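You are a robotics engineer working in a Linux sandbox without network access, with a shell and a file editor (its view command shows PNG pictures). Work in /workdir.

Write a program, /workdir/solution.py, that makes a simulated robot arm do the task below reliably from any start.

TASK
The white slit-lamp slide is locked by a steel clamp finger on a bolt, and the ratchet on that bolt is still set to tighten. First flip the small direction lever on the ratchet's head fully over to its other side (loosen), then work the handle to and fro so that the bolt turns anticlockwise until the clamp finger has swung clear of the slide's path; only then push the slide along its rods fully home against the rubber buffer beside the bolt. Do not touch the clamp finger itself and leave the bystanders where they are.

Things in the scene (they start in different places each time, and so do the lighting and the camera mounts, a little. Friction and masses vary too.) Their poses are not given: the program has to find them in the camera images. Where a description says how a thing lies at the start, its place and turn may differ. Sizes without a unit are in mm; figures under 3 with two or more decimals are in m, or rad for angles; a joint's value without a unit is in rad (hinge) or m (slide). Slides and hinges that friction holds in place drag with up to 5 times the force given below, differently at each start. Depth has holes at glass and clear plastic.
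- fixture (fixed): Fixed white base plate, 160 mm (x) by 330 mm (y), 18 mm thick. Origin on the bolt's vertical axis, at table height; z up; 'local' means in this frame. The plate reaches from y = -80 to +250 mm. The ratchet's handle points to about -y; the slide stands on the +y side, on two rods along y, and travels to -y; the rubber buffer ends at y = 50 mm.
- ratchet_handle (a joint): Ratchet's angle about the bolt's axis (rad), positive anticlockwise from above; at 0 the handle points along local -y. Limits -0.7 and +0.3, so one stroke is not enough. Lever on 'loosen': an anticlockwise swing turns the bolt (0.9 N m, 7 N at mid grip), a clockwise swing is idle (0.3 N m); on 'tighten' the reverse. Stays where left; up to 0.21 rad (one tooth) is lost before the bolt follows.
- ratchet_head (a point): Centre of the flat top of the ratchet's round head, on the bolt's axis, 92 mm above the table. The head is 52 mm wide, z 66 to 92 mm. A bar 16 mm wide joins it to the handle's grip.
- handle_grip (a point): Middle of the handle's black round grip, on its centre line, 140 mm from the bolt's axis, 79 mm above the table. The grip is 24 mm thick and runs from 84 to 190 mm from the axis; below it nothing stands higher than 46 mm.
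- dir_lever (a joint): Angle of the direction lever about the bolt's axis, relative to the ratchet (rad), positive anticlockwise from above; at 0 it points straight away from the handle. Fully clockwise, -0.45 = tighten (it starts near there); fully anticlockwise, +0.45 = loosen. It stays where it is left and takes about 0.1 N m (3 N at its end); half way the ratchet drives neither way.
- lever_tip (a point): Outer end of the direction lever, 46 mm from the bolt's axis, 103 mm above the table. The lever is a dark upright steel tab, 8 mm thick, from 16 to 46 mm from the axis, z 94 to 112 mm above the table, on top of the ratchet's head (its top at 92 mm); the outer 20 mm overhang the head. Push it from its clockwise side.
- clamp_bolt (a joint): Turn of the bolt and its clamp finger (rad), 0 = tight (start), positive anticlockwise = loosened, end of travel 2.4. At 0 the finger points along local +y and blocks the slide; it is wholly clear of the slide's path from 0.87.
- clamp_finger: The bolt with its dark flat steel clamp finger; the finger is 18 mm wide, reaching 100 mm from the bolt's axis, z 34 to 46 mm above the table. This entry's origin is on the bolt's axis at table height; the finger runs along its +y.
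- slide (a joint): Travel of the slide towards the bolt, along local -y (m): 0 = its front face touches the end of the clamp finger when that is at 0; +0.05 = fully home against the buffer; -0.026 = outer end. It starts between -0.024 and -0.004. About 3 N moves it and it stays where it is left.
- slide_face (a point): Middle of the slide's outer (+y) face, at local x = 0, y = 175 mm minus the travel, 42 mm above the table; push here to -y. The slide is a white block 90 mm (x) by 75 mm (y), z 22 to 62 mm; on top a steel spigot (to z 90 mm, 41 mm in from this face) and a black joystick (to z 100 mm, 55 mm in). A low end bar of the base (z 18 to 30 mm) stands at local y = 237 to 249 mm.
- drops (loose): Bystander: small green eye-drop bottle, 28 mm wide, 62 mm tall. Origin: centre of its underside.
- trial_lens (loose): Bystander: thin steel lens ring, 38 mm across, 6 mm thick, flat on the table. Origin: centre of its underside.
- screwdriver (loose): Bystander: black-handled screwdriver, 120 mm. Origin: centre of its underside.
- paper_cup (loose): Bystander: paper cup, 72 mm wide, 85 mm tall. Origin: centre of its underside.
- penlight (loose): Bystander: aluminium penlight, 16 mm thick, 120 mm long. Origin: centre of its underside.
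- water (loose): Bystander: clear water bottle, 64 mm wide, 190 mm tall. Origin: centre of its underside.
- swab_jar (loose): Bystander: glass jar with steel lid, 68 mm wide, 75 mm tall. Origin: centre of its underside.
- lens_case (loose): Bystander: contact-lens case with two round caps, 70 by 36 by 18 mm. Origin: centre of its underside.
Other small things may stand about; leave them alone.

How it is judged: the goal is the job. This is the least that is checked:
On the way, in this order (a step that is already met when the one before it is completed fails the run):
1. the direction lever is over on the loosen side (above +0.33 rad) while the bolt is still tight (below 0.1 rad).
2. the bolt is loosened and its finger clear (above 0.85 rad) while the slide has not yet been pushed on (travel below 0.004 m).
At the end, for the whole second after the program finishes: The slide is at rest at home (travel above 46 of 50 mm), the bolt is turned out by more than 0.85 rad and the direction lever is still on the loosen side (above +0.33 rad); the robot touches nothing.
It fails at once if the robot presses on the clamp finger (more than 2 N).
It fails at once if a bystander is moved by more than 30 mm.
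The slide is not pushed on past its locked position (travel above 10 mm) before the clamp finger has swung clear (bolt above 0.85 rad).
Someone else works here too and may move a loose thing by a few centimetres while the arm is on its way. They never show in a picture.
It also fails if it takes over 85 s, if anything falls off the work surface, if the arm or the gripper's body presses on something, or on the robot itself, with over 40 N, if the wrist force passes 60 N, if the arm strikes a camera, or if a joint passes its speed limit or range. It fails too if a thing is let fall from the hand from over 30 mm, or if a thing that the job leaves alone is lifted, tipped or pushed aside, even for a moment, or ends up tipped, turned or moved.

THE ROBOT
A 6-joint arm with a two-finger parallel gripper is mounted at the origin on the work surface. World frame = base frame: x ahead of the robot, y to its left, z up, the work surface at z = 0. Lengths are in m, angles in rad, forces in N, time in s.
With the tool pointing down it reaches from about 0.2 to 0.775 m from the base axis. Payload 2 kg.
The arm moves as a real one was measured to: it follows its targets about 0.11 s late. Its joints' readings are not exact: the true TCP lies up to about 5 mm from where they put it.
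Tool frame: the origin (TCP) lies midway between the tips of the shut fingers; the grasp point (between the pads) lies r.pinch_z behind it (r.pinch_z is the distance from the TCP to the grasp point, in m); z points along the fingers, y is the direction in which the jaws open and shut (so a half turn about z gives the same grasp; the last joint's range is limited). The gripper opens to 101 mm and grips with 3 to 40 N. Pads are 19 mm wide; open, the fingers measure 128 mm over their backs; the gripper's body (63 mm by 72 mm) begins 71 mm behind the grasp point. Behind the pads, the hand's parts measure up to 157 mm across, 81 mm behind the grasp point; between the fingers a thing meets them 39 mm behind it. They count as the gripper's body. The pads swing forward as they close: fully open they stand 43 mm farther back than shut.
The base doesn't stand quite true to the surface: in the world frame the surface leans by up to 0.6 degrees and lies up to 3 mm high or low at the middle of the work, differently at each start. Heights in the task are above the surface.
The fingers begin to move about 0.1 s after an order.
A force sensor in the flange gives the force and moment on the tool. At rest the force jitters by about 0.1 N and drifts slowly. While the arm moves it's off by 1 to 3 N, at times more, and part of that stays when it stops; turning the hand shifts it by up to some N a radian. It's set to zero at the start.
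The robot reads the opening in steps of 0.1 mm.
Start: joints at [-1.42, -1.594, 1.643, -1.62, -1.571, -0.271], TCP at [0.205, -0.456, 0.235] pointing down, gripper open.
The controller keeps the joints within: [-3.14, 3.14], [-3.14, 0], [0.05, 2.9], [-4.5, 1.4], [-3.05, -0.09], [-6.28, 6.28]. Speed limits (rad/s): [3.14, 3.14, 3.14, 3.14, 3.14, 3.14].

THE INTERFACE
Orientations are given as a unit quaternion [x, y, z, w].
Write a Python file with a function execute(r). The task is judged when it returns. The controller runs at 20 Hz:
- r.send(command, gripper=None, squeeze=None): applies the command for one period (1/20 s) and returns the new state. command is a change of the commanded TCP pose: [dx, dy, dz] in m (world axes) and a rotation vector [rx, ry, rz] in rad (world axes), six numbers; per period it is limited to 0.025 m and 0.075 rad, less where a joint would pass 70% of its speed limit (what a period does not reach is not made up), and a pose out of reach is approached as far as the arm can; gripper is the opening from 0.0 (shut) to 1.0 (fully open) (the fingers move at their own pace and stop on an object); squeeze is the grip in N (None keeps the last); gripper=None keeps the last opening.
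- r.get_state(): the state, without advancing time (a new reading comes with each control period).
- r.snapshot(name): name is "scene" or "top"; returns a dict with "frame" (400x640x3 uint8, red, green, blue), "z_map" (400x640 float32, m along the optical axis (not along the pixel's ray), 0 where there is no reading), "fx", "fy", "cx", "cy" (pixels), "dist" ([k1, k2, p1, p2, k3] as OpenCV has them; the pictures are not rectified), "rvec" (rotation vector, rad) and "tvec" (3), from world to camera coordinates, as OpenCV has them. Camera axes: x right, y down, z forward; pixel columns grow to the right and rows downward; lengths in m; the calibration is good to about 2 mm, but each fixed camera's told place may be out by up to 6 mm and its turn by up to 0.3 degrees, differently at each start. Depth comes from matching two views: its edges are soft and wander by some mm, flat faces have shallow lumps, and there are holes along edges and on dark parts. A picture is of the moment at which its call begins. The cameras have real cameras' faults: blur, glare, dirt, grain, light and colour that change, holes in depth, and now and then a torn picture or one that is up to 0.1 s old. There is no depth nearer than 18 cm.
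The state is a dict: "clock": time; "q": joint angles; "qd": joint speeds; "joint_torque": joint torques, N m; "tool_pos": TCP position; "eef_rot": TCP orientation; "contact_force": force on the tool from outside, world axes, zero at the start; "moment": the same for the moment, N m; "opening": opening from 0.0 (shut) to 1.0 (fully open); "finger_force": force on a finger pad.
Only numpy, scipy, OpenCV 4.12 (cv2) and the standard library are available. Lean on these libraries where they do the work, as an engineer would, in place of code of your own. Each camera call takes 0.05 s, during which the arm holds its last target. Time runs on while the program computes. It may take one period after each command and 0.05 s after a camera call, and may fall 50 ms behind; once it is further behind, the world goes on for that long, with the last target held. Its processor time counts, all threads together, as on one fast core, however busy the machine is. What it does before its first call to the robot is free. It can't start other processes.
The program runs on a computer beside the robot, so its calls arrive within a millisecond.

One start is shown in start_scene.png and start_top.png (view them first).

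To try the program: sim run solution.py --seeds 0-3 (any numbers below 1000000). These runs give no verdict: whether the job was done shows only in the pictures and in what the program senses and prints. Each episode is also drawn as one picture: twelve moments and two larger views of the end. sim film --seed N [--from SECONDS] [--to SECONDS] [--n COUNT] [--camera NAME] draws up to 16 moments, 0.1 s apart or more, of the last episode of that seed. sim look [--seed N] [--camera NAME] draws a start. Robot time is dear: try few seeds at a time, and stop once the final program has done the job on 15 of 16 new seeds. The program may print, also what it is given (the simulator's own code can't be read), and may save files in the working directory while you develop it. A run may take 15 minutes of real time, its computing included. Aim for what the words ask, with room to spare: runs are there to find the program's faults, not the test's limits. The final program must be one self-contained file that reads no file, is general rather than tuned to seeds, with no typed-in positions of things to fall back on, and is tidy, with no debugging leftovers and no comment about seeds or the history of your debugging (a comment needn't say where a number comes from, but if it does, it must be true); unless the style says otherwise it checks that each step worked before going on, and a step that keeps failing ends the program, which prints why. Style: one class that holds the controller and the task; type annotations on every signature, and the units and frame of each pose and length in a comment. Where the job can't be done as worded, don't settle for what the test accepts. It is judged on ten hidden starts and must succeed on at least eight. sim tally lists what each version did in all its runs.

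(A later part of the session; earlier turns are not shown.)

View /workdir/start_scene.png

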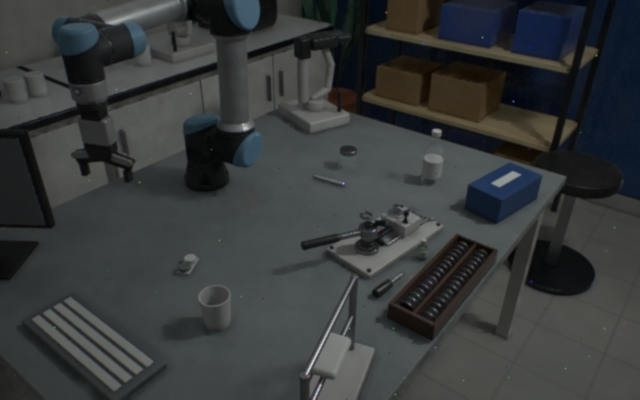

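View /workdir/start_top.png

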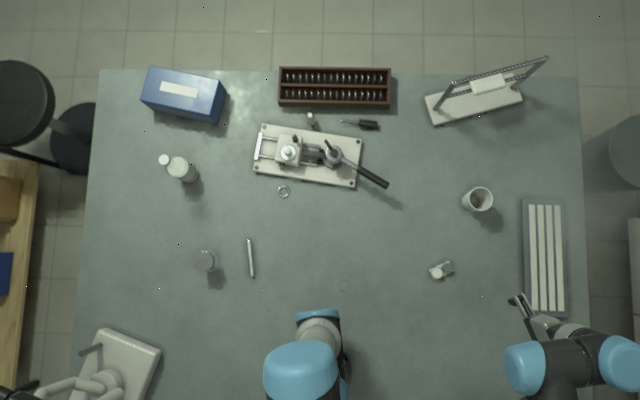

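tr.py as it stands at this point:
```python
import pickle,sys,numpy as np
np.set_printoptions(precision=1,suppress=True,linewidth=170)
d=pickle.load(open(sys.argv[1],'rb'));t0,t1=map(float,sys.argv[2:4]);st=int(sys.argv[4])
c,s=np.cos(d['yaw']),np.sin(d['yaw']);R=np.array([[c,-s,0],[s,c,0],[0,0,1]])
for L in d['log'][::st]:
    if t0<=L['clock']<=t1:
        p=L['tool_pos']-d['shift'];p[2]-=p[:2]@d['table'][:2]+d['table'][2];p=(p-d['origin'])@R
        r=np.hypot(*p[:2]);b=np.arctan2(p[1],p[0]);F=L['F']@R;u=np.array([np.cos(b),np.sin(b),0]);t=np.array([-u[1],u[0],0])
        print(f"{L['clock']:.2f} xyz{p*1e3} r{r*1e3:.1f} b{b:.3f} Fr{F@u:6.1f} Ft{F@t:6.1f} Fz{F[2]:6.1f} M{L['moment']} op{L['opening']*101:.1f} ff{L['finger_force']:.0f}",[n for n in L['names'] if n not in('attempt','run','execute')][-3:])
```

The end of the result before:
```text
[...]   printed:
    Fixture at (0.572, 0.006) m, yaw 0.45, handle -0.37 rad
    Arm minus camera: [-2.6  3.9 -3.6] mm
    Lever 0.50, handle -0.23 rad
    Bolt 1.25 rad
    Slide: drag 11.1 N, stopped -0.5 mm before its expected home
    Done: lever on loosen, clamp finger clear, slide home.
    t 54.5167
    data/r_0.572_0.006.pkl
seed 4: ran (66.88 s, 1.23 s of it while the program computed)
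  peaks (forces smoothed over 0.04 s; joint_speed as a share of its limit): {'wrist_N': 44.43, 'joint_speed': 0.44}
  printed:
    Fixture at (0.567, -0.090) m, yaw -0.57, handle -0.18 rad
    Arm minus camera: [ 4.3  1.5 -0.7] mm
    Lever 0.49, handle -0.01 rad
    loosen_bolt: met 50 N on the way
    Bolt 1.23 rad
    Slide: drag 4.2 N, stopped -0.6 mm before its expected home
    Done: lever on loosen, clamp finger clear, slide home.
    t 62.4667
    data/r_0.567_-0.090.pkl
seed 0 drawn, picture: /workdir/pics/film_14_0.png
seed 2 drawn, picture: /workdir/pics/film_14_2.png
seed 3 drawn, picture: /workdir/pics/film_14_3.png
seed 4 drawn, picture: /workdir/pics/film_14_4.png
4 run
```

```bash
cd /workdir; for f in 0.622_0.029 0.567_-0.090; do python3 tr.py data/r_$f.pkl 30 60 2 | grep -E "swing|set_gap', 'loosen" | sed -E 's/xyz\[[^]]*\]//; s/\[.(follow|hold|set).*//' ; echo; done
```

```text
30.84  r150.0 b-1.599 Fr   0.0 Ft   0.0 Fz   0.0 M[-0. -0.  0.] op50.0 ff0 
30.94  r150.0 b-1.599 Fr   0.3 Ft  -0.1 Fz   0.2 M[-0. -0.  0.] op45.0 ff0 
31.04  r150.0 b-1.599 Fr   0.6 Ft   0.1 Fz  -0.2 M[-0. -0.  0.] op32.2 ff0 
31.14  r150.0 b-1.598 Fr   0.6 Ft   0.2 Fz   0.5 M[-0.   0.1  0.1] op23.6 ff9 
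31.24  r150.1 b-1.598 Fr   0.5 Ft  -0.7 Fz   2.1 M[-0.   0.1  0.1] op23.6 ff9 
31.34  r150.0 b-1.598 Fr   0.6 Ft  -0.5 Fz   2.0 M[-0.   0.   0.1] op23.6 ff9 
31.44  r150.0 b-1.597 Fr  -0.3 Ft  -0.8 Fz   4.1 M[0.1 0.2 0.1] op22.4 ff39 
31.54  r150.0 b-1.599 Fr   0.3 Ft   0.1 Fz  -0.1 M[-0. -0.  0.] op26.9 ff0 
31.64  r150.0 b-1.599 Fr   0.1 Ft  -0.0 Fz  -0.5 M[-0. -0.  0.] op26.9 ff0 
31.74  r150.0 b-1.599 Fr   0.1 Ft   0.0 Fz  -0.3 M[-0. -0.  0.] op26.9 ff0 
31.84  r150.0 b-1.599 Fr   0.2 Ft   0.1 Fz  -0.3 M[-0. -0.  0.] op26.9 ff0 
31.94  r150.0 b-1.599 Fr   0.1 Ft   0.2 Fz  -0.3 M[-0. -0.  0.] op26.9 ff0 
32.04  r150.1 b-1.602 Fr   0.1 Ft   0.3 Fz  -0.6 M[-0. -0.  0.] op26.9 ff0 
32.14  r150.0 b-1.613 Fr   0.8 Ft   0.2 Fz  -0.4 M[-0.1 -0.6  0. ] op27.1 ff1 
32.24  r150.0 b-1.634 Fr  -0.7 Ft   2.4 Fz  -1.1 M[-0.1 -0.8  0. ] op27.1 ff1 
32.34  r149.9 b-1.664 Fr  -0.2 Ft   6.1 Fz  -2.5 M[-0.2 -2.1  0.1] op27.1 ff3 
32.44  r149.8 b-1.702 Fr  -1.2 Ft   9.3 Fz  -5.7 M[-0.4 -0.6  0. ] op27.2 ff0 
32.54  r149.8 b-1.748 Fr  -0.2 Ft   9.2 Fz  -1.4 M[-0.8 -5.6  0.2] op27.2 ff9 
32.64  r149.8 b-1.799 Fr  -2.5 Ft  29.9 Fz -17.5 M[-0.  -0.2  0. ] op27.1 ff0 
32.74  r149.9 b-1.863 Fr  -0.3 Ft   5.5 Fz   0.8 M[-0.5 -1.8  0.1] op27.1 ff3 
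32.84  r149.9 b-1.918 Fr  -2.0 Ft  12.8 Fz  -7.3 M[-0.8 -2.1  0.1] op27.1 ff4 
32.94  r149.6 b-1.968 Fr  -2.3 Ft  14.2 Fz  -8.1 M[-2.5 -8.   0.2] op27.3 ff13 
33.04  r149.3 b-2.008 Fr  -7.2 Ft  39.8 Fz -26.7 M[ -4.9 -14.5   0.5] op27.7 ff25 
33.14  r150.0 b-2.025 Fr  -6.5 Ft -13.8 Fz   1.3 M[0.1 0.1 0. ] op27.1 ff0 
33.24  r149.9 b-1.985 Fr   0.6 Ft  -2.6 Fz  -1.4 M[ 1.2  2.5 -0. ] op27.2 ff4 
33.34  r149.8 b-1.931 Fr  -0.6 Ft  -8.5 Fz   2.4 M[1.1 2.3 0. ] op27.2 ff4 
33.44  r149.9 b-1.903 Fr  -0.9 Ft  -7.4 Fz   2.5 M[-0. -0.  0.] op32.2 ff0 
33.54  r150.0 b-1.895 Fr   0.0 Ft  -0.3 Fz   0.2 M[-0. -0.  0.] op44.8 ff0 
33.64  r150.0 b-1.895 Fr  -0.1 Ft  -0.9 Fz  -0.1 M[-0. -0.  0.] op50.0 ff0 
33.74  r150.0 b-1.895 Fr   0.2 Ft  -0.8 Fz   0.2 M[-0. -0.  0.] op50.0 ff0 
33.84  r150.0 b-1.895 Fr  -0.0 Ft  -0.6 Fz   0.4 M[-0. -0.  0.] op50.0 ff0 
40.01  r150.0 b-1.939 Fr   0.0 Ft   0.0 Fz   0.0 M[-0. -0.  0.] op50.0 ff0 
40.11  r150.0 b-1.939 Fr  -0.1 Ft  -0.0 Fz  -0.3 M[-0. -0.  0.] op45.0 ff0 
40.21  r150.0 b-1.939 Fr   0.1 Ft   0.4 Fz  -0.3 M[-0. -0.  0.] op32.2 ff0 
40.31  r150.0 b-1.939 Fr   0.2 Ft   0.2 Fz  -0.2 M[0.  0.3 0.1] op23.6 ff9 
40.41  r150.0 b-1.939 Fr  -0.1 Ft  -0.6 Fz   1.6 M[0.  0.2 0.1] op23.6 ff9 
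40.51  r150.0 b-1.939 Fr  -0.3 Ft  -0.4 Fz   1.5 M[0.  0.3 0.1] op23.6 ff9 
40.61  r150.0 b-1.938 Fr  -0.1 Ft  -1.5 Fz   4.1 M[0.1 0.5 0.2] op22.4 ff39 
40.71  r150.0 b-1.939 Fr  -0.8 Ft  -0.1 Fz  -0.8 M[-0. -0.  0.] op26.9 ff0 
40.81  r150.0 b-1.939 Fr  -0.6 Ft  -0.4 Fz  -0.5 M[-0. -0.  0.] op26.9 ff0 
40.91  r150.0 b-1.939 Fr  -0.2 Ft  -0.1 Fz  -0.5 M[-0. -0.  0.] op26.9 ff0 
41.01  r150.0 b-1.939 Fr  -0.3 Ft  -0.1 Fz  -0.5 M[-0. -0.  0.] op26.9 ff0 
41.11  r150.0 b-1.939 Fr  -0.6 Ft  -0.2 Fz  -0.4 M[-0. -0.  0.] op26.9 ff0 
41.21  r150.0 b-1.936 Fr  -0.6 Ft  -0.3 Fz  -0.5 M[-0.  0.  0.] op26.9 ff0 
41.31  r150.0 b-1.926 Fr  -0.1 Ft   0.6 Fz   0.3 M[0.5 1.2 0. ] op27.1 ff2 
41.41  r149.9 b-1.907 Fr   0.2 Ft  -7.2 Fz   3.7 M[ 1.1  2.5 -0. ] op27.2 ff4 
41.51  r149.9 b-1.876 Fr   0.1 Ft  -7.9 Fz   3.6 M[1.  2.5 0. ] op27.2 ff4 
41.61  r149.9 b-1.836 Fr   1.4 Ft  -7.2 Fz   4.1 M[ 0.9  2.5 -0. ] op27.2 ff4 
41.71  r149.8 b-1.789 Fr   0.3 Ft  -8.3 Fz   3.5 M[ 0.8  2.6 -0. ] op27.2 ff4 
41.81  r149.8 b-1.736 Fr  -1.4 Ft  -8.5 Fz   2.4 M[ 0.8  2.6 -0. ] op27.2 ff4 
41.91  r149.8 b-1.680 Fr  -0.3 Ft  -8.8 Fz   1.4 M[0.6 2.6 0. ] op27.2 ff4 
42.01  r149.8 b-1.623 Fr  -1.9 Ft  -7.0 Fz   1.7 M[ 0.6  2.6 -0. ] op27.2 ff4 
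42.11  r149.8 b-1.567 Fr  -1.4 Ft  -8.3 Fz   1.8 M[ 0.5  2.6 -0. ] op27.2 ff4 
42.21  r149.8 b-1.514 Fr  -0.6 Ft  -7.5 Fz   1.1 M[ 0.3  2.6 -0. ] op27.2 ff4 
42.31  r149.8 b-1.466 Fr  -0.1 Ft  -6.8 Fz   1.2 M[ 0.2  2.6 -0. ] op27.2 ff4 
42.41  r149.8 b-1.426 Fr  -0.4 Ft  -6.6 Fz   1.0 M[ 0.2  2.6 -0. ] op27.2 ff4 
42.51  r149.8 b-1.394 Fr  -0.3 Ft  -7.5 Fz   0.5 M[ 0.1  2.5 -0. ] op27.2 ff4 
42.61  r149.8 b-1.372 Fr  -0.8 Ft  -7.1 Fz   1.8 M[ 0.1  2.5 -0. ] op27.2 ff4 
42.71  r149.8 b-1.361 Fr   0.3 Ft  -7.4 Fz   0.2 M[ 0.1  2.5 -0. ] op27.2 ff4 
42.81  r149.9 b-1.360 Fr  -0.8 Ft  -8.0 Fz  -0.0 M[-0.   1.8  0. ] op27.2 ff3 
42.91  r150.0 b-1.366 Fr   1.1 Ft  -3.1 Fz  -2.1 M[-0.1  0.4  0. ] op27.1 ff1 
43.01  r150.0 b-1.381 Fr   1.1 Ft   0.3 Fz  -0.1 M[-0.  -0.1  0. ] op27.1 ff0 
43.11  r150.0 b-1.407 Fr   0.4 Ft   1.2 Fz   0.1 M[ 0.  -0.5  0.1] op27.1 ff1 
43.21  r149.9 b-1.441 Fr   0.8 Ft   2.2 Fz   0.2 M[ 0.1 -1.5  0.1] op27.1 ff2 
43.31  r149.9 b-1.481 Fr  -0.4 Ft   9.2 Fz  -3.5 M[ 0.  -2.6  0.1] op27.1 ff4 
43.41  r149.8 b-1.530 Fr  -0.2 Ft   9.6 Fz  -4.1 M[-0.1 -2.5  0.1] op27.2 ff4 
43.51  r149.8 b-1.584 Fr  -1.3 Ft   6.9 Fz  -2.1 M[-0.1 -2.3  0.1] op27.2 ff4 
43.61  r149.9 b-1.645 Fr   0.5 Ft   3.8 Fz   0.2 M[-0.  -0.3  0. ] op27.1 ff1 
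43.71  r149.9 b-1.706 Fr  -0.4 Ft   2.3 Fz   0.9 M[-0.1 -1.4  0.1] op27.1 ff2 
43.81  r149.8 b-1.765 Fr  -1.0 Ft   9.8 Fz  -2.7 M[-0.4 -2.5  0.1] op27.2 ff4 
43.91  r149.8 b-1.827 Fr  -0.8 Ft   9.7 Fz  -3.3 M[-0.6 -2.5  0.1] op27.2 ff4 
44.01  r149.9 b-1.888 Fr   1.1 Ft   3.4 Fz  -1.2 M[-0.5 -1.5  0. ] op27.2 ff2 
44.11  r149.9 b-1.950 Fr  -0.2 Ft   1.8 Fz   1.8 M[-0.1 -0.1  0. ] op27.1 ff0 
44.21  r149.9 b-2.003 Fr   0.1 Ft   3.1 Fz   0.3 M[-0.5 -1.4  0. ] op27.1 ff2 
44.31  r149.8 b-2.049 Fr  -2.1 Ft   9.1 Fz  -2.6 M[-1.  -2.3  0.1] op27.2 ff4 
44.41  r149.8 b-2.091 Fr  -1.5 Ft   8.6 Fz  -1.9 M[-1.1 -2.3  0.1] op27.2 ff4 
44.51  r149.9 b-2.128 Fr   0.4 Ft   1.8 Fz  -0.4 M[-0.9 -1.7  0.1] op27.1 ff3 
44.61  r149.9 b-2.155 Fr  -0.1 Ft   2.9 Fz   0.4 M[-0.3 -0.2  0. ] op27.1 ff1 
44.71  r150.0 b-2.176 Fr  -0.6 Ft   2.2 Fz   1.6 M[-0.3 -0.3  0. ] op27.1 ff1 
44.81  r150.0 b-2.186 Fr   0.0 Ft   2.0 Fz   1.1 M[-0.3 -0.2  0. ] op27.1 ff1 
44.91  r150.0 b-2.187 Fr   0.1 Ft   1.4 Fz   0.8 M[-0.1 -0.   0. ] op27.1 ff0 
45.01  r150.0 b-2.179 Fr   0.5 Ft   0.7 Fz  -0.1 M[-0.  0.  0.] op27.1 ff0 
45.11  r150.0 b-2.161 Fr  -0.4 Ft   1.0 Fz  -0.4 M[0.4 0.6 0. ] op27.1 ff1 
45.21  r150.0 b-2.135 Fr  -0.5 Ft  -1.8 Fz   1.1 M[0.4 0.6 0. ] op27.1 ff1 
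45.31  r149.9 b-2.100 Fr   2.0 Ft  -2.2 Fz   0.6 M[0.4 0.4 0. ] op27.1 ff1 
45.41  r149.9 b-2.057 Fr  -1.4 Ft  -2.1 Fz  -0.5 M[0.4 0.4 0. ] op27.1 ff1 
45.51  r149.9 b-2.009 Fr  -1.1 Ft  -2.0 Fz  -0.9 M[0.4 0.4 0. ] op27.1 ff1 
45.61  r149.8 b-1.958 Fr   0.1 Ft  -3.5 Fz  -0.1 M[ 1.3  2.4 -0. ] op27.2 ff4 
45.71  r149.7 b-1.901 Fr  -0.1 Ft  -7.9 Fz   2.9 M[ 1.2  2.4 -0. ] op27.2 ff4 
45.81  r149.6 b-1.840 Fr  -1.3 Ft  -8.4 Fz   1.6 M[ 1.2  2.4 -0. ] op27.2 ff4 
45.91  r149.6 b-1.778 Fr  -1.2 Ft  -8.2 Fz   1.9 M[ 1.2  2.4 -0. ] op27.2 ff4 
46.01  r149.6 b-1.716 Fr  -1.2 Ft  -7.6 Fz   0.9 M[ 1.1  2.5 -0. ] op27.2 ff4 
46.11  r149.6 b-1.655 Fr  -1.7 Ft  -8.5 Fz   0.9 M[ 1.   2.5 -0. ] op27.2 ff4 
46.21  r149.6 b-1.597 Fr  -1.2 Ft  -7.2 Fz   1.4 M[ 0.9  2.5 -0. ] op27.2 ff4 
46.31  r149.6 b-1.542 Fr  -1.2 Ft  -8.2 Fz  -0.5 M[ 0.8  2.5 -0. ] op27.2 ff4 
46.41  r149.6 b-1.494 Fr  -2.0 Ft  -7.7 Fz  -0.9 M[ 0.6  2.5 -0. ] op27.2 ff4 
46.51  r149.6 b-1.451 Fr  -0.1 Ft  -6.8 Fz  -0.8 M[ 0.6  2.5 -0. ] op27.2 ff4 
46.61  r149.6 b-1.416 Fr  -1.5 Ft  -8.4 Fz  -3.1 M[ 0.5  2.5 -0. ] op27.2 ff4 
46.71  r149.6 b-1.388 Fr  -2.3 Ft  -7.5 Fz  -1.4 M[ 0.4  2.5 -0. ] op27.2 ff4 
46.81  r149.6 b-1.370 Fr  -2.4 Ft  -8.0 Fz  -0.7 M[ 0.4  2.5 -0. ] op27.2 ff4 
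46.91  r149.6 b-1.360 Fr  -1.6 Ft  -7.4 Fz  -0.6 M[ 0.4  2.5 -0. ] op27.2 ff4 
47.01  r149.7 b-1.360 Fr  -1.2 Ft  -7.1 Fz  -0.6 M[ 0.2  1.5 -0. ] op27.2 ff2 
47.11  r149.8 b-1.369 Fr  -0.5 Ft  -1.3 Fz  -3.0 M[0.  0.2 0. ] op27.1 ff0 
47.21  r150.0 b-1.389 Fr   0.4 Ft  -0.2 Fz  -1.4 M[-0.  -0.1  0. ] op27.1 ff0 
47.31  r150.0 b-1.421 Fr   0.9 Ft   2.7 Fz  -1.4 M[ 0.  -0.6  0. ] op27.1 ff1 
47.41  r149.9 b-1.460 Fr   1.6 Ft   5.4 Fz  -3.9 M[ 0.1 -2.4  0.1] op27.1 ff4 
47.51  r149.8 b-1.507 Fr   0.8 Ft   9.0 Fz  -3.4 M[-0.  -2.6  0.1] op27.2 ff4 
47.61  r149.8 b-1.561 Fr   0.2 Ft   9.1 Fz  -3.4 M[-0.1 -1.2  0.1] op27.1 ff3 
47.71  r149.9 b-1.619 Fr  -0.3 Ft   5.2 Fz  -1.5 M[-0.  -0.6  0. ] op27.1 ff1 
47.81  r149.9 b-1.676 Fr   0.8 Ft   0.1 Fz   0.8 M[-0.  -0.5  0. ] op27.1 ff1 
47.91  r149.9 b-1.727 Fr  -0.9 Ft   4.4 Fz  -0.2 M[-0.3 -2.5  0.1] op27.1 ff4 
48.01  r149.8 b-1.774 Fr  -0.5 Ft   9.4 Fz  -3.7 M[-0.4 -2.5  0.1] op27.2 ff4 
48.11  r149.9 b-1.816 Fr  -0.4 Ft   9.1 Fz  -3.3 M[-0.1  0.1  0. ] op27.1 ff0 
48.21  r149.9 b-1.851 Fr   0.5 Ft   7.9 Fz  -1.2 M[-0.1 -0.5  0. ] op27.1 ff1 
48.31  r150.0 b-1.875 Fr   0.3 Ft   1.3 Fz  -1.3 M[-0.1 -0.4  0. ] op27.1 ff1 
48.41  r150.0 b-1.887 Fr   0.1 Ft   2.1 Fz   0.9 M[-0.1 -0.4  0. ] op27.1 ff1 
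48.51  r150.0 b-1.888 Fr  -0.1 Ft   2.7 Fz   1.3 M[-0.  0.  0.] op27.1 ff0 
48.61  r149.9 b-1.878 Fr   0.2 Ft   1.5 Fz   0.3 M[-0.  0.  0.] op27.1 ff0 
48.71  r149.9 b-1.856 Fr  -0.7 Ft  -3.4 Fz  -0.7 M[0.3 0.7 0. ] op27.1 ff1 
48.81  r149.9 b-1.824 Fr  -1.3 Ft  -1.5 Fz  -0.0 M[0.3 0.6 0. ] op27.1 ff1 
48.91  r149.9 b-1.782 Fr  -0.3 Ft  -1.8 Fz  -1.1 M[0.2 0.5 0. ] op27.1 ff1 
49.01  r149.9 b-1.733 Fr  -1.4 Ft  -1.9 Fz  -0.8 M[0.2 0.5 0. ] op27.1 ff1 
49.11  r149.9 b-1.681 Fr   0.1 Ft  -1.8 Fz  -1.3 M[0.6 2.4 0. ] op27.1 ff4 
49.21  r149.8 b-1.628 Fr  -0.9 Ft  -7.9 Fz   2.8 M[ 0.6  2.6 -0. ] op27.2 ff4 
49.31  r149.8 b-1.572 Fr  -0.9 Ft  -8.0 Fz   3.1 M[ 0.5  2.6 -0. ] op27.2 ff4 
49.41  r149.8 b-1.519 Fr  -0.9 Ft  -7.7 Fz   1.2 M[ 0.4  2.6 -0. ] op27.2 ff4 
49.51  r149.8 b-1.470 Fr  -0.6 Ft  -7.6 Fz  -0.5 M[0.3 2.6 0. ] op27.2 ff4 
49.61  r149.8 b-1.429 Fr  -0.5 Ft  -6.4 Fz   2.5 M[ 0.2  2.6 -0. ] op27.2 ff4 
49.71  r149.9 b-1.395 Fr  -2.1 Ft  -8.4 Fz   0.1 M[ 0.1  2.6 -0. ] op27.2 ff4 
49.81  r149.9 b-1.372 Fr  -2.1 Ft  -7.7 Fz   1.6 M[ 0.1  2.5 -0. ] op27.2 ff4 
49.91  r149.9 b-1.360 Fr  -1.4 Ft  -7.4 Fz   1.0 M[ 0.1  2.5 -0. ] op27.2 ff4 
50.01  r149.9 b-1.354 Fr  -0.6 Ft  -7.3 Fz   1.2 M[-0. -0.  0.] op32.2 ff0 
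50.11  r150.0 b-1.351 Fr   0.6 Ft  -0.1 Fz  -0.5 M[-0. -0.  0.] op44.8 ff0 
50.21  r150.0 b-1.351 Fr   0.7 Ft   0.1 Fz  -0.3 M[-0. -0.  0.] op50.0 ff0 
50.31  r150.0 b-1.351 Fr   0.4 Ft  -0.1 Fz  -0.3 M[-0. -0.  0.] op50.0 ff0 
50.41  r150.0 b-1.351 Fr   0.3 Ft  -0.2 Fz  -0.4 M[-0. -0.  0.] op50.0 ff0 

30.64  r150.0 b-1.583 Fr  -0.0 Ft   0.1 Fz   0.1 M[ 0.1 -0.3  0.1] op50.0 ff0 
30.74  r150.0 b-1.583 Fr  -0.0 Ft   0.3 Fz  -0.2 M[ 0.1 -0.3  0.1] op38.6 ff0 
30.84  r150.0 b-1.583 Fr  -0.0 Ft   0.1 Fz  -0.0 M[ 0.1 -0.3  0.1] op25.9 ff0 
30.94  r150.0 b-1.582 Fr   0.3 Ft  -0.8 Fz   1.8 M[ 0.2 -0.1  0.2] op23.6 ff9 
31.04  r150.0 b-1.582 Fr   0.2 Ft  -0.6 Fz   1.6 M[ 0.2 -0.1  0.2] op23.6 ff9 
31.14  r150.0 b-1.582 Fr   0.3 Ft  -0.6 Fz   1.6 M[0.5 0.5 0.2] op22.4 ff39 
31.24  r150.0 b-1.583 Fr   0.5 Ft  -2.1 Fz   5.8 M[ 0.  -0.3  0.1] op26.6 ff0 
31.34  r150.0 b-1.583 Fr   0.9 Ft   0.4 Fz   0.4 M[ 0.  -0.2  0.1] op26.9 ff0 
31.44  r150.0 b-1.583 Fr   0.8 Ft   0.5 Fz   0.2 M[ 0.  -0.3  0.1] op26.9 ff0 
31.54  r150.0 b-1.583 Fr   0.7 Ft   0.6 Fz   0.1 M[ 0.  -0.2  0.1] op26.9 ff0 
31.64  r150.0 b-1.583 Fr   0.9 Ft   0.5 Fz  -0.1 M[ 0.  -0.3  0.1] op26.9 ff0 
31.74  r150.0 b-1.583 Fr   1.1 Ft   0.6 Fz   0.2 M[ 0.  -0.3  0.1] op26.9 ff0 
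31.84  r150.0 b-1.590 Fr   0.8 Ft   0.3 Fz  -0.3 M[ 0.  -0.3  0.1] op26.9 ff0 
31.94  r150.0 b-1.605 Fr   0.5 Ft   4.0 Fz  -1.2 M[-0.5 -1.2  0.1] op27.1 ff2 
32.04  r150.0 b-1.630 Fr   0.7 Ft   5.3 Fz  -1.5 M[-0.7 -1.5  0.1] op27.1 ff2 
32.14  r149.9 b-1.664 Fr   0.9 Ft   7.7 Fz  -4.5 M[-1.5 -2.8  0.2] op27.2 ff5 
32.24  r149.9 b-1.706 Fr  -1.8 Ft  13.8 Fz  -9.4 M[-2.1 -4.   0.2] op27.2 ff7 
32.34  r149.9 b-1.755 Fr  -2.2 Ft  14.5 Fz  -6.6 M[-1.  -1.7  0.2] op27.2 ff2 
32.44  r149.8 b-1.808 Fr  -5.3 Ft  29.0 Fz -18.0 M[-1.1 -1.7  0.2] op27.1 ff4 
32.54  r149.8 b-1.866 Fr   0.8 Ft   5.0 Fz   1.4 M[-1.9 -2.5  0.2] op27.2 ff5 
32.64  r149.8 b-1.920 Fr  -1.5 Ft  15.0 Fz  -6.0 M[-4.1 -5.   0.3] op27.3 ff10 
32.74  r149.6 b-1.969 Fr  -3.0 Ft  19.9 Fz  -6.4 M[-6.8 -7.5  0.4] op27.4 ff16 
32.84  r149.8 b-2.026 Fr -10.8 Ft  42.0 Fz -25.6 M[0.2 0.1 0.1] op27.1 ff1 
32.94  r149.9 b-2.029 Fr   1.2 Ft   2.2 Fz   2.6 M[ 0.1 -0.1  0.1] op27.1 ff0 
33.04  r149.9 b-1.988 Fr   1.1 Ft  -4.1 Fz   2.9 M[2.5 1.8 0.1] op27.2 ff5 
33.14  r149.8 b-1.937 Fr   3.0 Ft -11.3 Fz  10.0 M[2.5 1.9 0.1] op27.2 ff5 
33.24  r149.9 b-1.908 Fr   1.2 Ft  -9.9 Fz   9.2 M[-0.  -0.3  0.1] op32.3 ff0 
33.34  r150.0 b-1.902 Fr   0.6 Ft   0.7 Fz   1.0 M[ 0.  -0.2  0.1] op45.0 ff0 
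33.44  r150.0 b-1.901 Fr   0.5 Ft   0.3 Fz   0.4 M[ 0.  -0.2  0.1] op50.0 ff0 
33.54  r150.0 b-1.901 Fr   0.2 Ft  -0.1 Fz  -0.0 M[ 0.  -0.2  0.1] op50.0 ff0 
33.64  r150.0 b-1.901 Fr   0.1 Ft   0.0 Fz   0.1 M[ 0.  -0.2  0.1] op50.0 ff0 
39.46  r150.0 b-1.939 Fr   0.1 Ft   0.0 Fz  -0.0 M[-0.  -0.2  0.1] op50.0 ff0 
39.56  r150.0 b-1.939 Fr  -0.0 Ft  -0.2 Fz  -0.4 M[-0.  -0.2  0.1] op38.6 ff0 
39.66  r150.0 b-1.939 Fr  -0.2 Ft   0.0 Fz  -0.1 M[-0.  -0.2  0.1] op25.9 ff0 
39.76  r150.0 b-1.938 Fr   0.3 Ft  -1.2 Fz   3.0 M[0.1 0.1 0.1] op23.6 ff9 
39.86  r150.0 b-1.939 Fr   0.5 Ft  -1.0 Fz   2.5 M[0.1 0.1 0.1] op23.6 ff9 
39.96  r150.0 b-1.938 Fr   0.4 Ft  -1.0 Fz   2.6 M[0.5 0.8 0.2] op22.4 ff39 
40.06  r150.0 b-1.939 Fr   1.5 Ft  -3.6 Fz   7.6 M[ 0.  -0.2  0.1] op26.6 ff0 
40.16  r150.0 b-1.939 Fr   0.1 Ft  -0.4 Fz  -0.1 M[-0.  -0.2  0.1] op26.9 ff0 
40.26  r150.0 b-1.939 Fr  -0.1 Ft  -0.3 Fz  -0.2 M[-0.  -0.2  0.1] op26.9 ff0 
40.36  r150.0 b-1.939 Fr  -0.1 Ft  -0.5 Fz  -0.1 M[ 0.  -0.2  0.1] op26.9 ff0 
40.46  r150.0 b-1.939 Fr   0.0 Ft  -0.4 Fz  -0.2 M[ 0.  -0.2  0.1] op26.9 ff0 
40.56  r150.0 b-1.938 Fr   0.0 Ft  -0.5 Fz  -0.1 M[-0.  -0.2  0.1] op26.9 ff0 
40.66  r150.0 b-1.932 Fr  -0.4 Ft  -0.1 Fz   0.1 M[ 0.  -0.2  0.1] op26.9 ff0 
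40.76  r149.9 b-1.920 Fr  -0.1 Ft  -7.8 Fz   4.5 M[2.7 2.1 0.1] op27.2 ff5 
40.86  r149.9 b-1.894 Fr   1.2 Ft -10.8 Fz   6.1 M[2.5 2.1 0.1] op27.2 ff5 
40.96  r149.9 b-1.858 Fr  -0.3 Ft -10.3 Fz   5.2 M[2.4 2.2 0.1] op27.2 ff5 
41.06  r149.8 b-1.814 Fr   0.7 Ft -11.2 Fz   5.6 M[2.3 2.3 0.1] op27.2 ff5 
41.16  r149.8 b-1.764 Fr   0.2 Ft -11.5 Fz   5.1 M[2.3 2.4 0.1] op27.2 ff5 
41.26  r149.8 b-1.709 Fr   0.9 Ft -10.9 Fz   4.4 M[2.2 2.4 0.1] op27.2 ff5 
41.36  r149.8 b-1.652 Fr  -0.4 Ft -10.8 Fz   5.4 M[2.1 2.5 0.1] op27.2 ff5 
41.46  r149.7 b-1.595 Fr   0.1 Ft -10.1 Fz   5.6 M[2.1 2.5 0.1] op27.2 ff5 
41.56  r149.7 b-1.540 Fr  -1.5 Ft  -9.4 Fz   5.4 M[2.  2.5 0.1] op27.2 ff5 
41.66  r149.7 b-1.489 Fr  -1.4 Ft -10.4 Fz   4.2 M[1.9 2.5 0.1] op27.2 ff5 
41.76  r149.7 b-1.445 Fr  -1.1 Ft -10.8 Fz   3.9 M[1.9 2.5 0.1] op27.2 ff5 
41.86  r149.8 b-1.409 Fr  -2.8 Ft -10.6 Fz   4.8 M[1.8 2.6 0. ] op27.2 ff5 
41.96  r149.8 b-1.381 Fr  -0.8 Ft -10.3 Fz   6.2 M[1.8 2.6 0. ] op27.2 ff5 
42.06  r149.8 b-1.364 Fr  -2.1 Ft -10.8 Fz   6.3 M[1.8 2.6 0. ] op27.2 ff5 
42.16  r149.8 b-1.358 Fr  -2.1 Ft -10.2 Fz   5.8 M[1.8 2.5 0. ] op27.2 ff5 
42.26  r149.9 b-1.361 Fr  -1.3 Ft  -7.7 Fz   4.7 M[0.6 0.5 0.1] op27.2 ff1 
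42.36  r150.0 b-1.371 Fr  -0.6 Ft   0.1 Fz   0.0 M[ 0.  -0.3  0.1] op27.1 ff0 
42.46  r150.0 b-1.393 Fr  -0.5 Ft  -0.0 Fz  -0.7 M[-0.2 -1.4  0.1] op27.1 ff2 
42.56  r149.9 b-1.423 Fr  -0.4 Ft   4.4 Fz  -2.9 M[-0.3 -1.4  0.1] op27.1 ff2 
42.66  r149.9 b-1.460 Fr   0.8 Ft   7.6 Fz  -4.4 M[-1.  -3.   0.2] op27.2 ff5 
42.76  r149.9 b-1.504 Fr  -1.4 Ft  11.6 Fz  -6.8 M[-1.2 -3.1  0.2] op27.2 ff5 
42.86  r149.8 b-1.556 Fr  -1.3 Ft  11.3 Fz  -6.0 M[-1.3 -2.8  0.2] op27.2 ff4 
42.96  r149.9 b-1.613 Fr  -2.2 Ft   9.1 Fz  -5.9 M[-0.4 -1.   0.1] op27.1 ff1 
43.06  r149.9 b-1.674 Fr  -0.4 Ft   4.3 Fz  -1.8 M[-0.7 -1.2  0.1] op27.1 ff2 
43.16  r149.8 b-1.734 Fr  -2.7 Ft   6.8 Fz  -3.5 M[-1.8 -3.   0.2] op27.2 ff5 
43.26  r149.8 b-1.795 Fr  -0.8 Ft   9.5 Fz  -7.5 M[-1.9 -2.8  0.2] op27.2 ff5 
43.36  r149.8 b-1.857 Fr  -1.2 Ft  10.5 Fz  -5.7 M[-0.8 -0.9  0.1] op27.1 ff2 
43.46  r149.9 b-1.918 Fr   0.6 Ft   6.6 Fz  -1.8 M[-0.7 -0.8  0.1] op27.1 ff1 
43.56  r150.0 b-1.976 Fr   1.0 Ft   3.8 Fz  -0.5 M[-1.  -0.8  0.1] op27.1 ff2 
43.66  r149.9 b-2.026 Fr   0.3 Ft   4.8 Fz  -0.3 M[-2.2 -1.7  0.1] op27.2 ff4 
43.76  r149.9 b-2.070 Fr  -2.2 Ft  10.3 Fz  -5.8 M[-2.6 -1.9  0.1] op27.2 ff5 
43.86  r149.9 b-2.109 Fr  -2.9 Ft  10.7 Fz  -4.3 M[-2.6 -1.8  0.1] op27.2 ff5 
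43.96  r150.0 b-2.141 Fr  -1.3 Ft   8.9 Fz  -3.5 M[-1.6 -0.8  0.1] op27.2 ff3 
44.06  r150.0 b-2.166 Fr  -0.1 Ft   4.2 Fz  -0.2 M[-1.2 -0.3  0.1] op27.1 ff2 
44.16  r150.0 b-2.180 Fr  -0.1 Ft   4.0 Fz   1.0 M[-1.1 -0.3  0.1] op27.1 ff2 
44.26  r150.0 b-2.185 Fr   1.2 Ft   3.5 Fz   1.0 M[-1.1 -0.3  0.1] op27.1 ff2 
44.36  r150.0 b-2.183 Fr   1.0 Ft   1.7 Fz   0.4 M[ 0.  -0.2  0.1] op27.1 ff0 
44.46  r150.0 b-2.171 Fr   0.0 Ft  -0.8 Fz  -1.2 M[ 0.  -0.2  0.1] op27.1 ff0 
44.56  r149.9 b-2.150 Fr   0.1 Ft  -4.4 Fz   1.8 M[1.2 0.5 0.1] op27.1 ff2 
44.66  r149.9 b-2.120 Fr  -0.3 Ft  -4.2 Fz   1.8 M[1.1 0.4 0.1] op27.1 ff2 
44.76  r149.9 b-2.081 Fr  -0.0 Ft  -4.3 Fz   0.6 M[1.1 0.4 0.1] op27.1 ff2 
44.86  r149.9 b-2.035 Fr  -1.1 Ft  -4.3 Fz   0.5 M[1.1 0.4 0.1] op27.1 ff2 
44.96  r149.8 b-1.984 Fr   0.1 Ft  -5.4 Fz   1.0 M[2.1 1.2 0.1] op27.1 ff4 
45.06  r149.8 b-1.931 Fr   1.2 Ft -12.3 Fz   7.0 M[2.7 2.  0.1] op27.2 ff5 
45.16  r149.7 b-1.871 Fr   0.1 Ft -10.6 Fz   5.6 M[2.6 2.1 0.1] op27.2 ff5 
45.26  r149.7 b-1.809 Fr   0.8 Ft -11.9 Fz   6.6 M[2.5 2.1 0.1] op27.2 ff5 
45.36  r149.7 b-1.747 Fr  -0.9 Ft -10.8 Fz   6.7 M[2.4 2.2 0.1] op27.2 ff5 
45.46  r149.7 b-1.685 Fr  -1.1 Ft -10.3 Fz   5.4 M[2.3 2.3 0.1] op27.2 ff5 
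45.56  r149.6 b-1.625 Fr  -1.3 Ft  -9.8 Fz   4.8 M[2.3 2.3 0. ] op27.2 ff5 
45.66  r149.6 b-1.569 Fr  -1.8 Ft -11.0 Fz   5.1 M[2.3 2.3 0. ] op27.2 ff5 
45.76  r149.6 b-1.517 Fr  -2.0 Ft -10.9 Fz   4.7 M[2.2 2.3 0. ] op27.2 ff5 
45.86  r149.6 b-1.471 Fr  -1.0 Ft  -9.3 Fz   6.0 M[2.2 2.3 0. ] op27.2 ff5 
45.96  r149.6 b-1.432 Fr  -2.2 Ft -10.5 Fz   5.3 M[2.2 2.4 0. ] op27.2 ff5 
46.06  r149.6 b-1.400 Fr  -2.0 Ft  -9.8 Fz   3.9 M[2.1 2.4 0. ] op27.2 ff5 
46.16  r149.6 b-1.377 Fr  -2.3 Ft  -9.8 Fz   4.6 M[2.1 2.4 0. ] op27.2 ff5 
46.26  r149.6 b-1.363 Fr  -2.7 Ft -10.5 Fz   5.9 M[2.1 2.4 0. ] op27.2 ff5 
46.36  r149.7 b-1.358 Fr  -2.5 Ft  -9.7 Fz   6.1 M[2.  2.4 0. ] op27.2 ff5 
46.46  r149.8 b-1.361 Fr  -1.8 Ft  -6.5 Fz   3.5 M[0.7 0.1 0.1] op27.1 ff1 
46.56  r150.0 b-1.376 Fr  -0.3 Ft  -0.0 Fz  -0.6 M[ 0.  -0.3  0.1] op27.1 ff0 
46.66  r149.9 b-1.401 Fr  -0.3 Ft   0.0 Fz  -0.6 M[-0.3 -1.4  0.1] op27.1 ff2 
46.76  r149.9 b-1.437 Fr  -2.0 Ft   3.8 Fz  -2.5 M[-0.6 -2.1  0.2] op27.1 ff3 
46.86  r149.8 b-1.479 Fr  -1.9 Ft  10.0 Fz  -6.0 M[-1.1 -3.2  0.2] op27.2 ff5 
46.96  r149.8 b-1.529 Fr  -2.1 Ft   9.9 Fz  -7.9 M[-1.3 -3.1  0.2] op27.2 ff5 
47.06  r149.9 b-1.584 Fr  -0.3 Ft   6.5 Fz  -2.7 M[-1.2 -2.5  0.2] op27.2 ff4 
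47.16  r149.9 b-1.643 Fr  -0.6 Ft   4.4 Fz  -1.3 M[-0.5 -1.   0.1] op27.1 ff1 
47.26  r149.9 b-1.699 Fr   0.1 Ft   4.3 Fz  -1.1 M[-0.9 -1.7  0.1] op27.1 ff3 
47.36  r149.8 b-1.748 Fr  -1.3 Ft   8.9 Fz  -6.1 M[-1.7 -2.8  0.2] op27.2 ff5 
47.46  r149.8 b-1.796 Fr  -1.9 Ft   9.9 Fz  -5.9 M[-1.8 -2.8  0.2] op27.2 ff5 
47.56  r149.9 b-1.838 Fr   0.7 Ft   4.6 Fz  -2.2 M[-1.5 -2.3  0.2] op27.2 ff4 
47.66  r149.9 b-1.869 Fr  -1.3 Ft   3.7 Fz  -4.1 M[-1.9 -2.6  0.2] op27.2 ff5 
47.76  r150.0 b-1.894 Fr  -0.9 Ft   3.6 Fz  -1.6 M[-0.8 -1.   0.1] op27.1 ff2 
47.86  r150.0 b-1.907 Fr  -1.7 Ft   3.5 Fz  -0.1 M[-0.3 -0.5  0.1] op27.1 ff1 
47.96  r150.1 b-1.909 Fr  -0.5 Ft  -0.3 Fz  -0.3 M[ 0.  -0.2  0.1] op27.1 ff0 
48.06  r150.0 b-1.898 Fr  -0.3 Ft   0.4 Fz  -0.5 M[ 0.  -0.2  0.1] op27.1 ff0 
48.16  r149.9 b-1.882 Fr   0.8 Ft -10.2 Fz   6.3 M[2.5 2.2 0.1] op27.2 ff5 
48.26  r149.9 b-1.850 Fr   1.2 Ft -11.4 Fz   7.2 M[2.4 2.2 0.1] op27.2 ff5 
48.36  r149.9 b-1.809 Fr   1.0 Ft -10.3 Fz   5.7 M[2.3 2.3 0.1] op27.2 ff5 
48.46  r149.9 b-1.760 Fr  -0.1 Ft -11.0 Fz   5.6 M[1.  0.9 0.1] op27.2 ff2 
48.56  r149.9 b-1.705 Fr  -0.7 Ft  -5.0 Fz   1.5 M[0.8 0.7 0.1] op27.2 ff2 
48.66  r149.8 b-1.649 Fr  -0.2 Ft  -4.8 Fz  -0.5 M[0.8 0.7 0.1] op27.2 ff2 
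48.76  r149.8 b-1.593 Fr   0.6 Ft  -3.7 Fz  -1.0 M[1.2 1.1 0.1] op27.2 ff3 
48.86  r149.8 b-1.542 Fr  -0.7 Ft -10.2 Fz   6.9 M[2.  2.5 0.1] op27.2 ff5 
48.96  r149.7 b-1.491 Fr  -1.5 Ft -10.0 Fz   5.8 M[1.9 2.5 0. ] op27.2 ff5 
49.06  r149.7 b-1.446 Fr  -0.2 Ft  -9.0 Fz   4.5 M[1.9 2.5 0. ] op27.2 ff5 
49.16  r149.8 b-1.409 Fr  -2.6 Ft  -9.7 Fz   3.9 M[1.8 2.5 0.1] op27.2 ff5 
49.26  r149.8 b-1.382 Fr  -1.6 Ft -10.2 Fz   5.5 M[1.8 2.5 0.1] op27.2 ff5 
49.36  r149.8 b-1.365 Fr  -1.4 Ft -10.0 Fz   5.3 M[1.8 2.5 0.1] op27.2 ff5 
49.46  r149.8 b-1.358 Fr  -1.5 Ft  -9.2 Fz   6.7 M[1.7 2.5 0.1] op27.2 ff5 
49.56  r150.0 b-1.351 Fr  -0.1 Ft   1.2 Fz  -0.4 M[ 0.1 -0.3  0.1] op38.6 ff0 
49.66  r150.0 b-1.351 Fr  -0.4 Ft   1.2 Fz  -0.7 M[ 0.1 -0.3  0.1] op49.7 ff0 
49.76  r150.0 b-1.351 Fr  -0.5 Ft   0.8 Fz  -0.6 M[ 0.1 -0.3  0.1] op50.0 ff0 
49.86  r150.0 b-1.351 Fr  -0.4 Ft   1.0 Fz  -0.7 M[ 0.1 -0.3  0.1] op50.0 ff0
```

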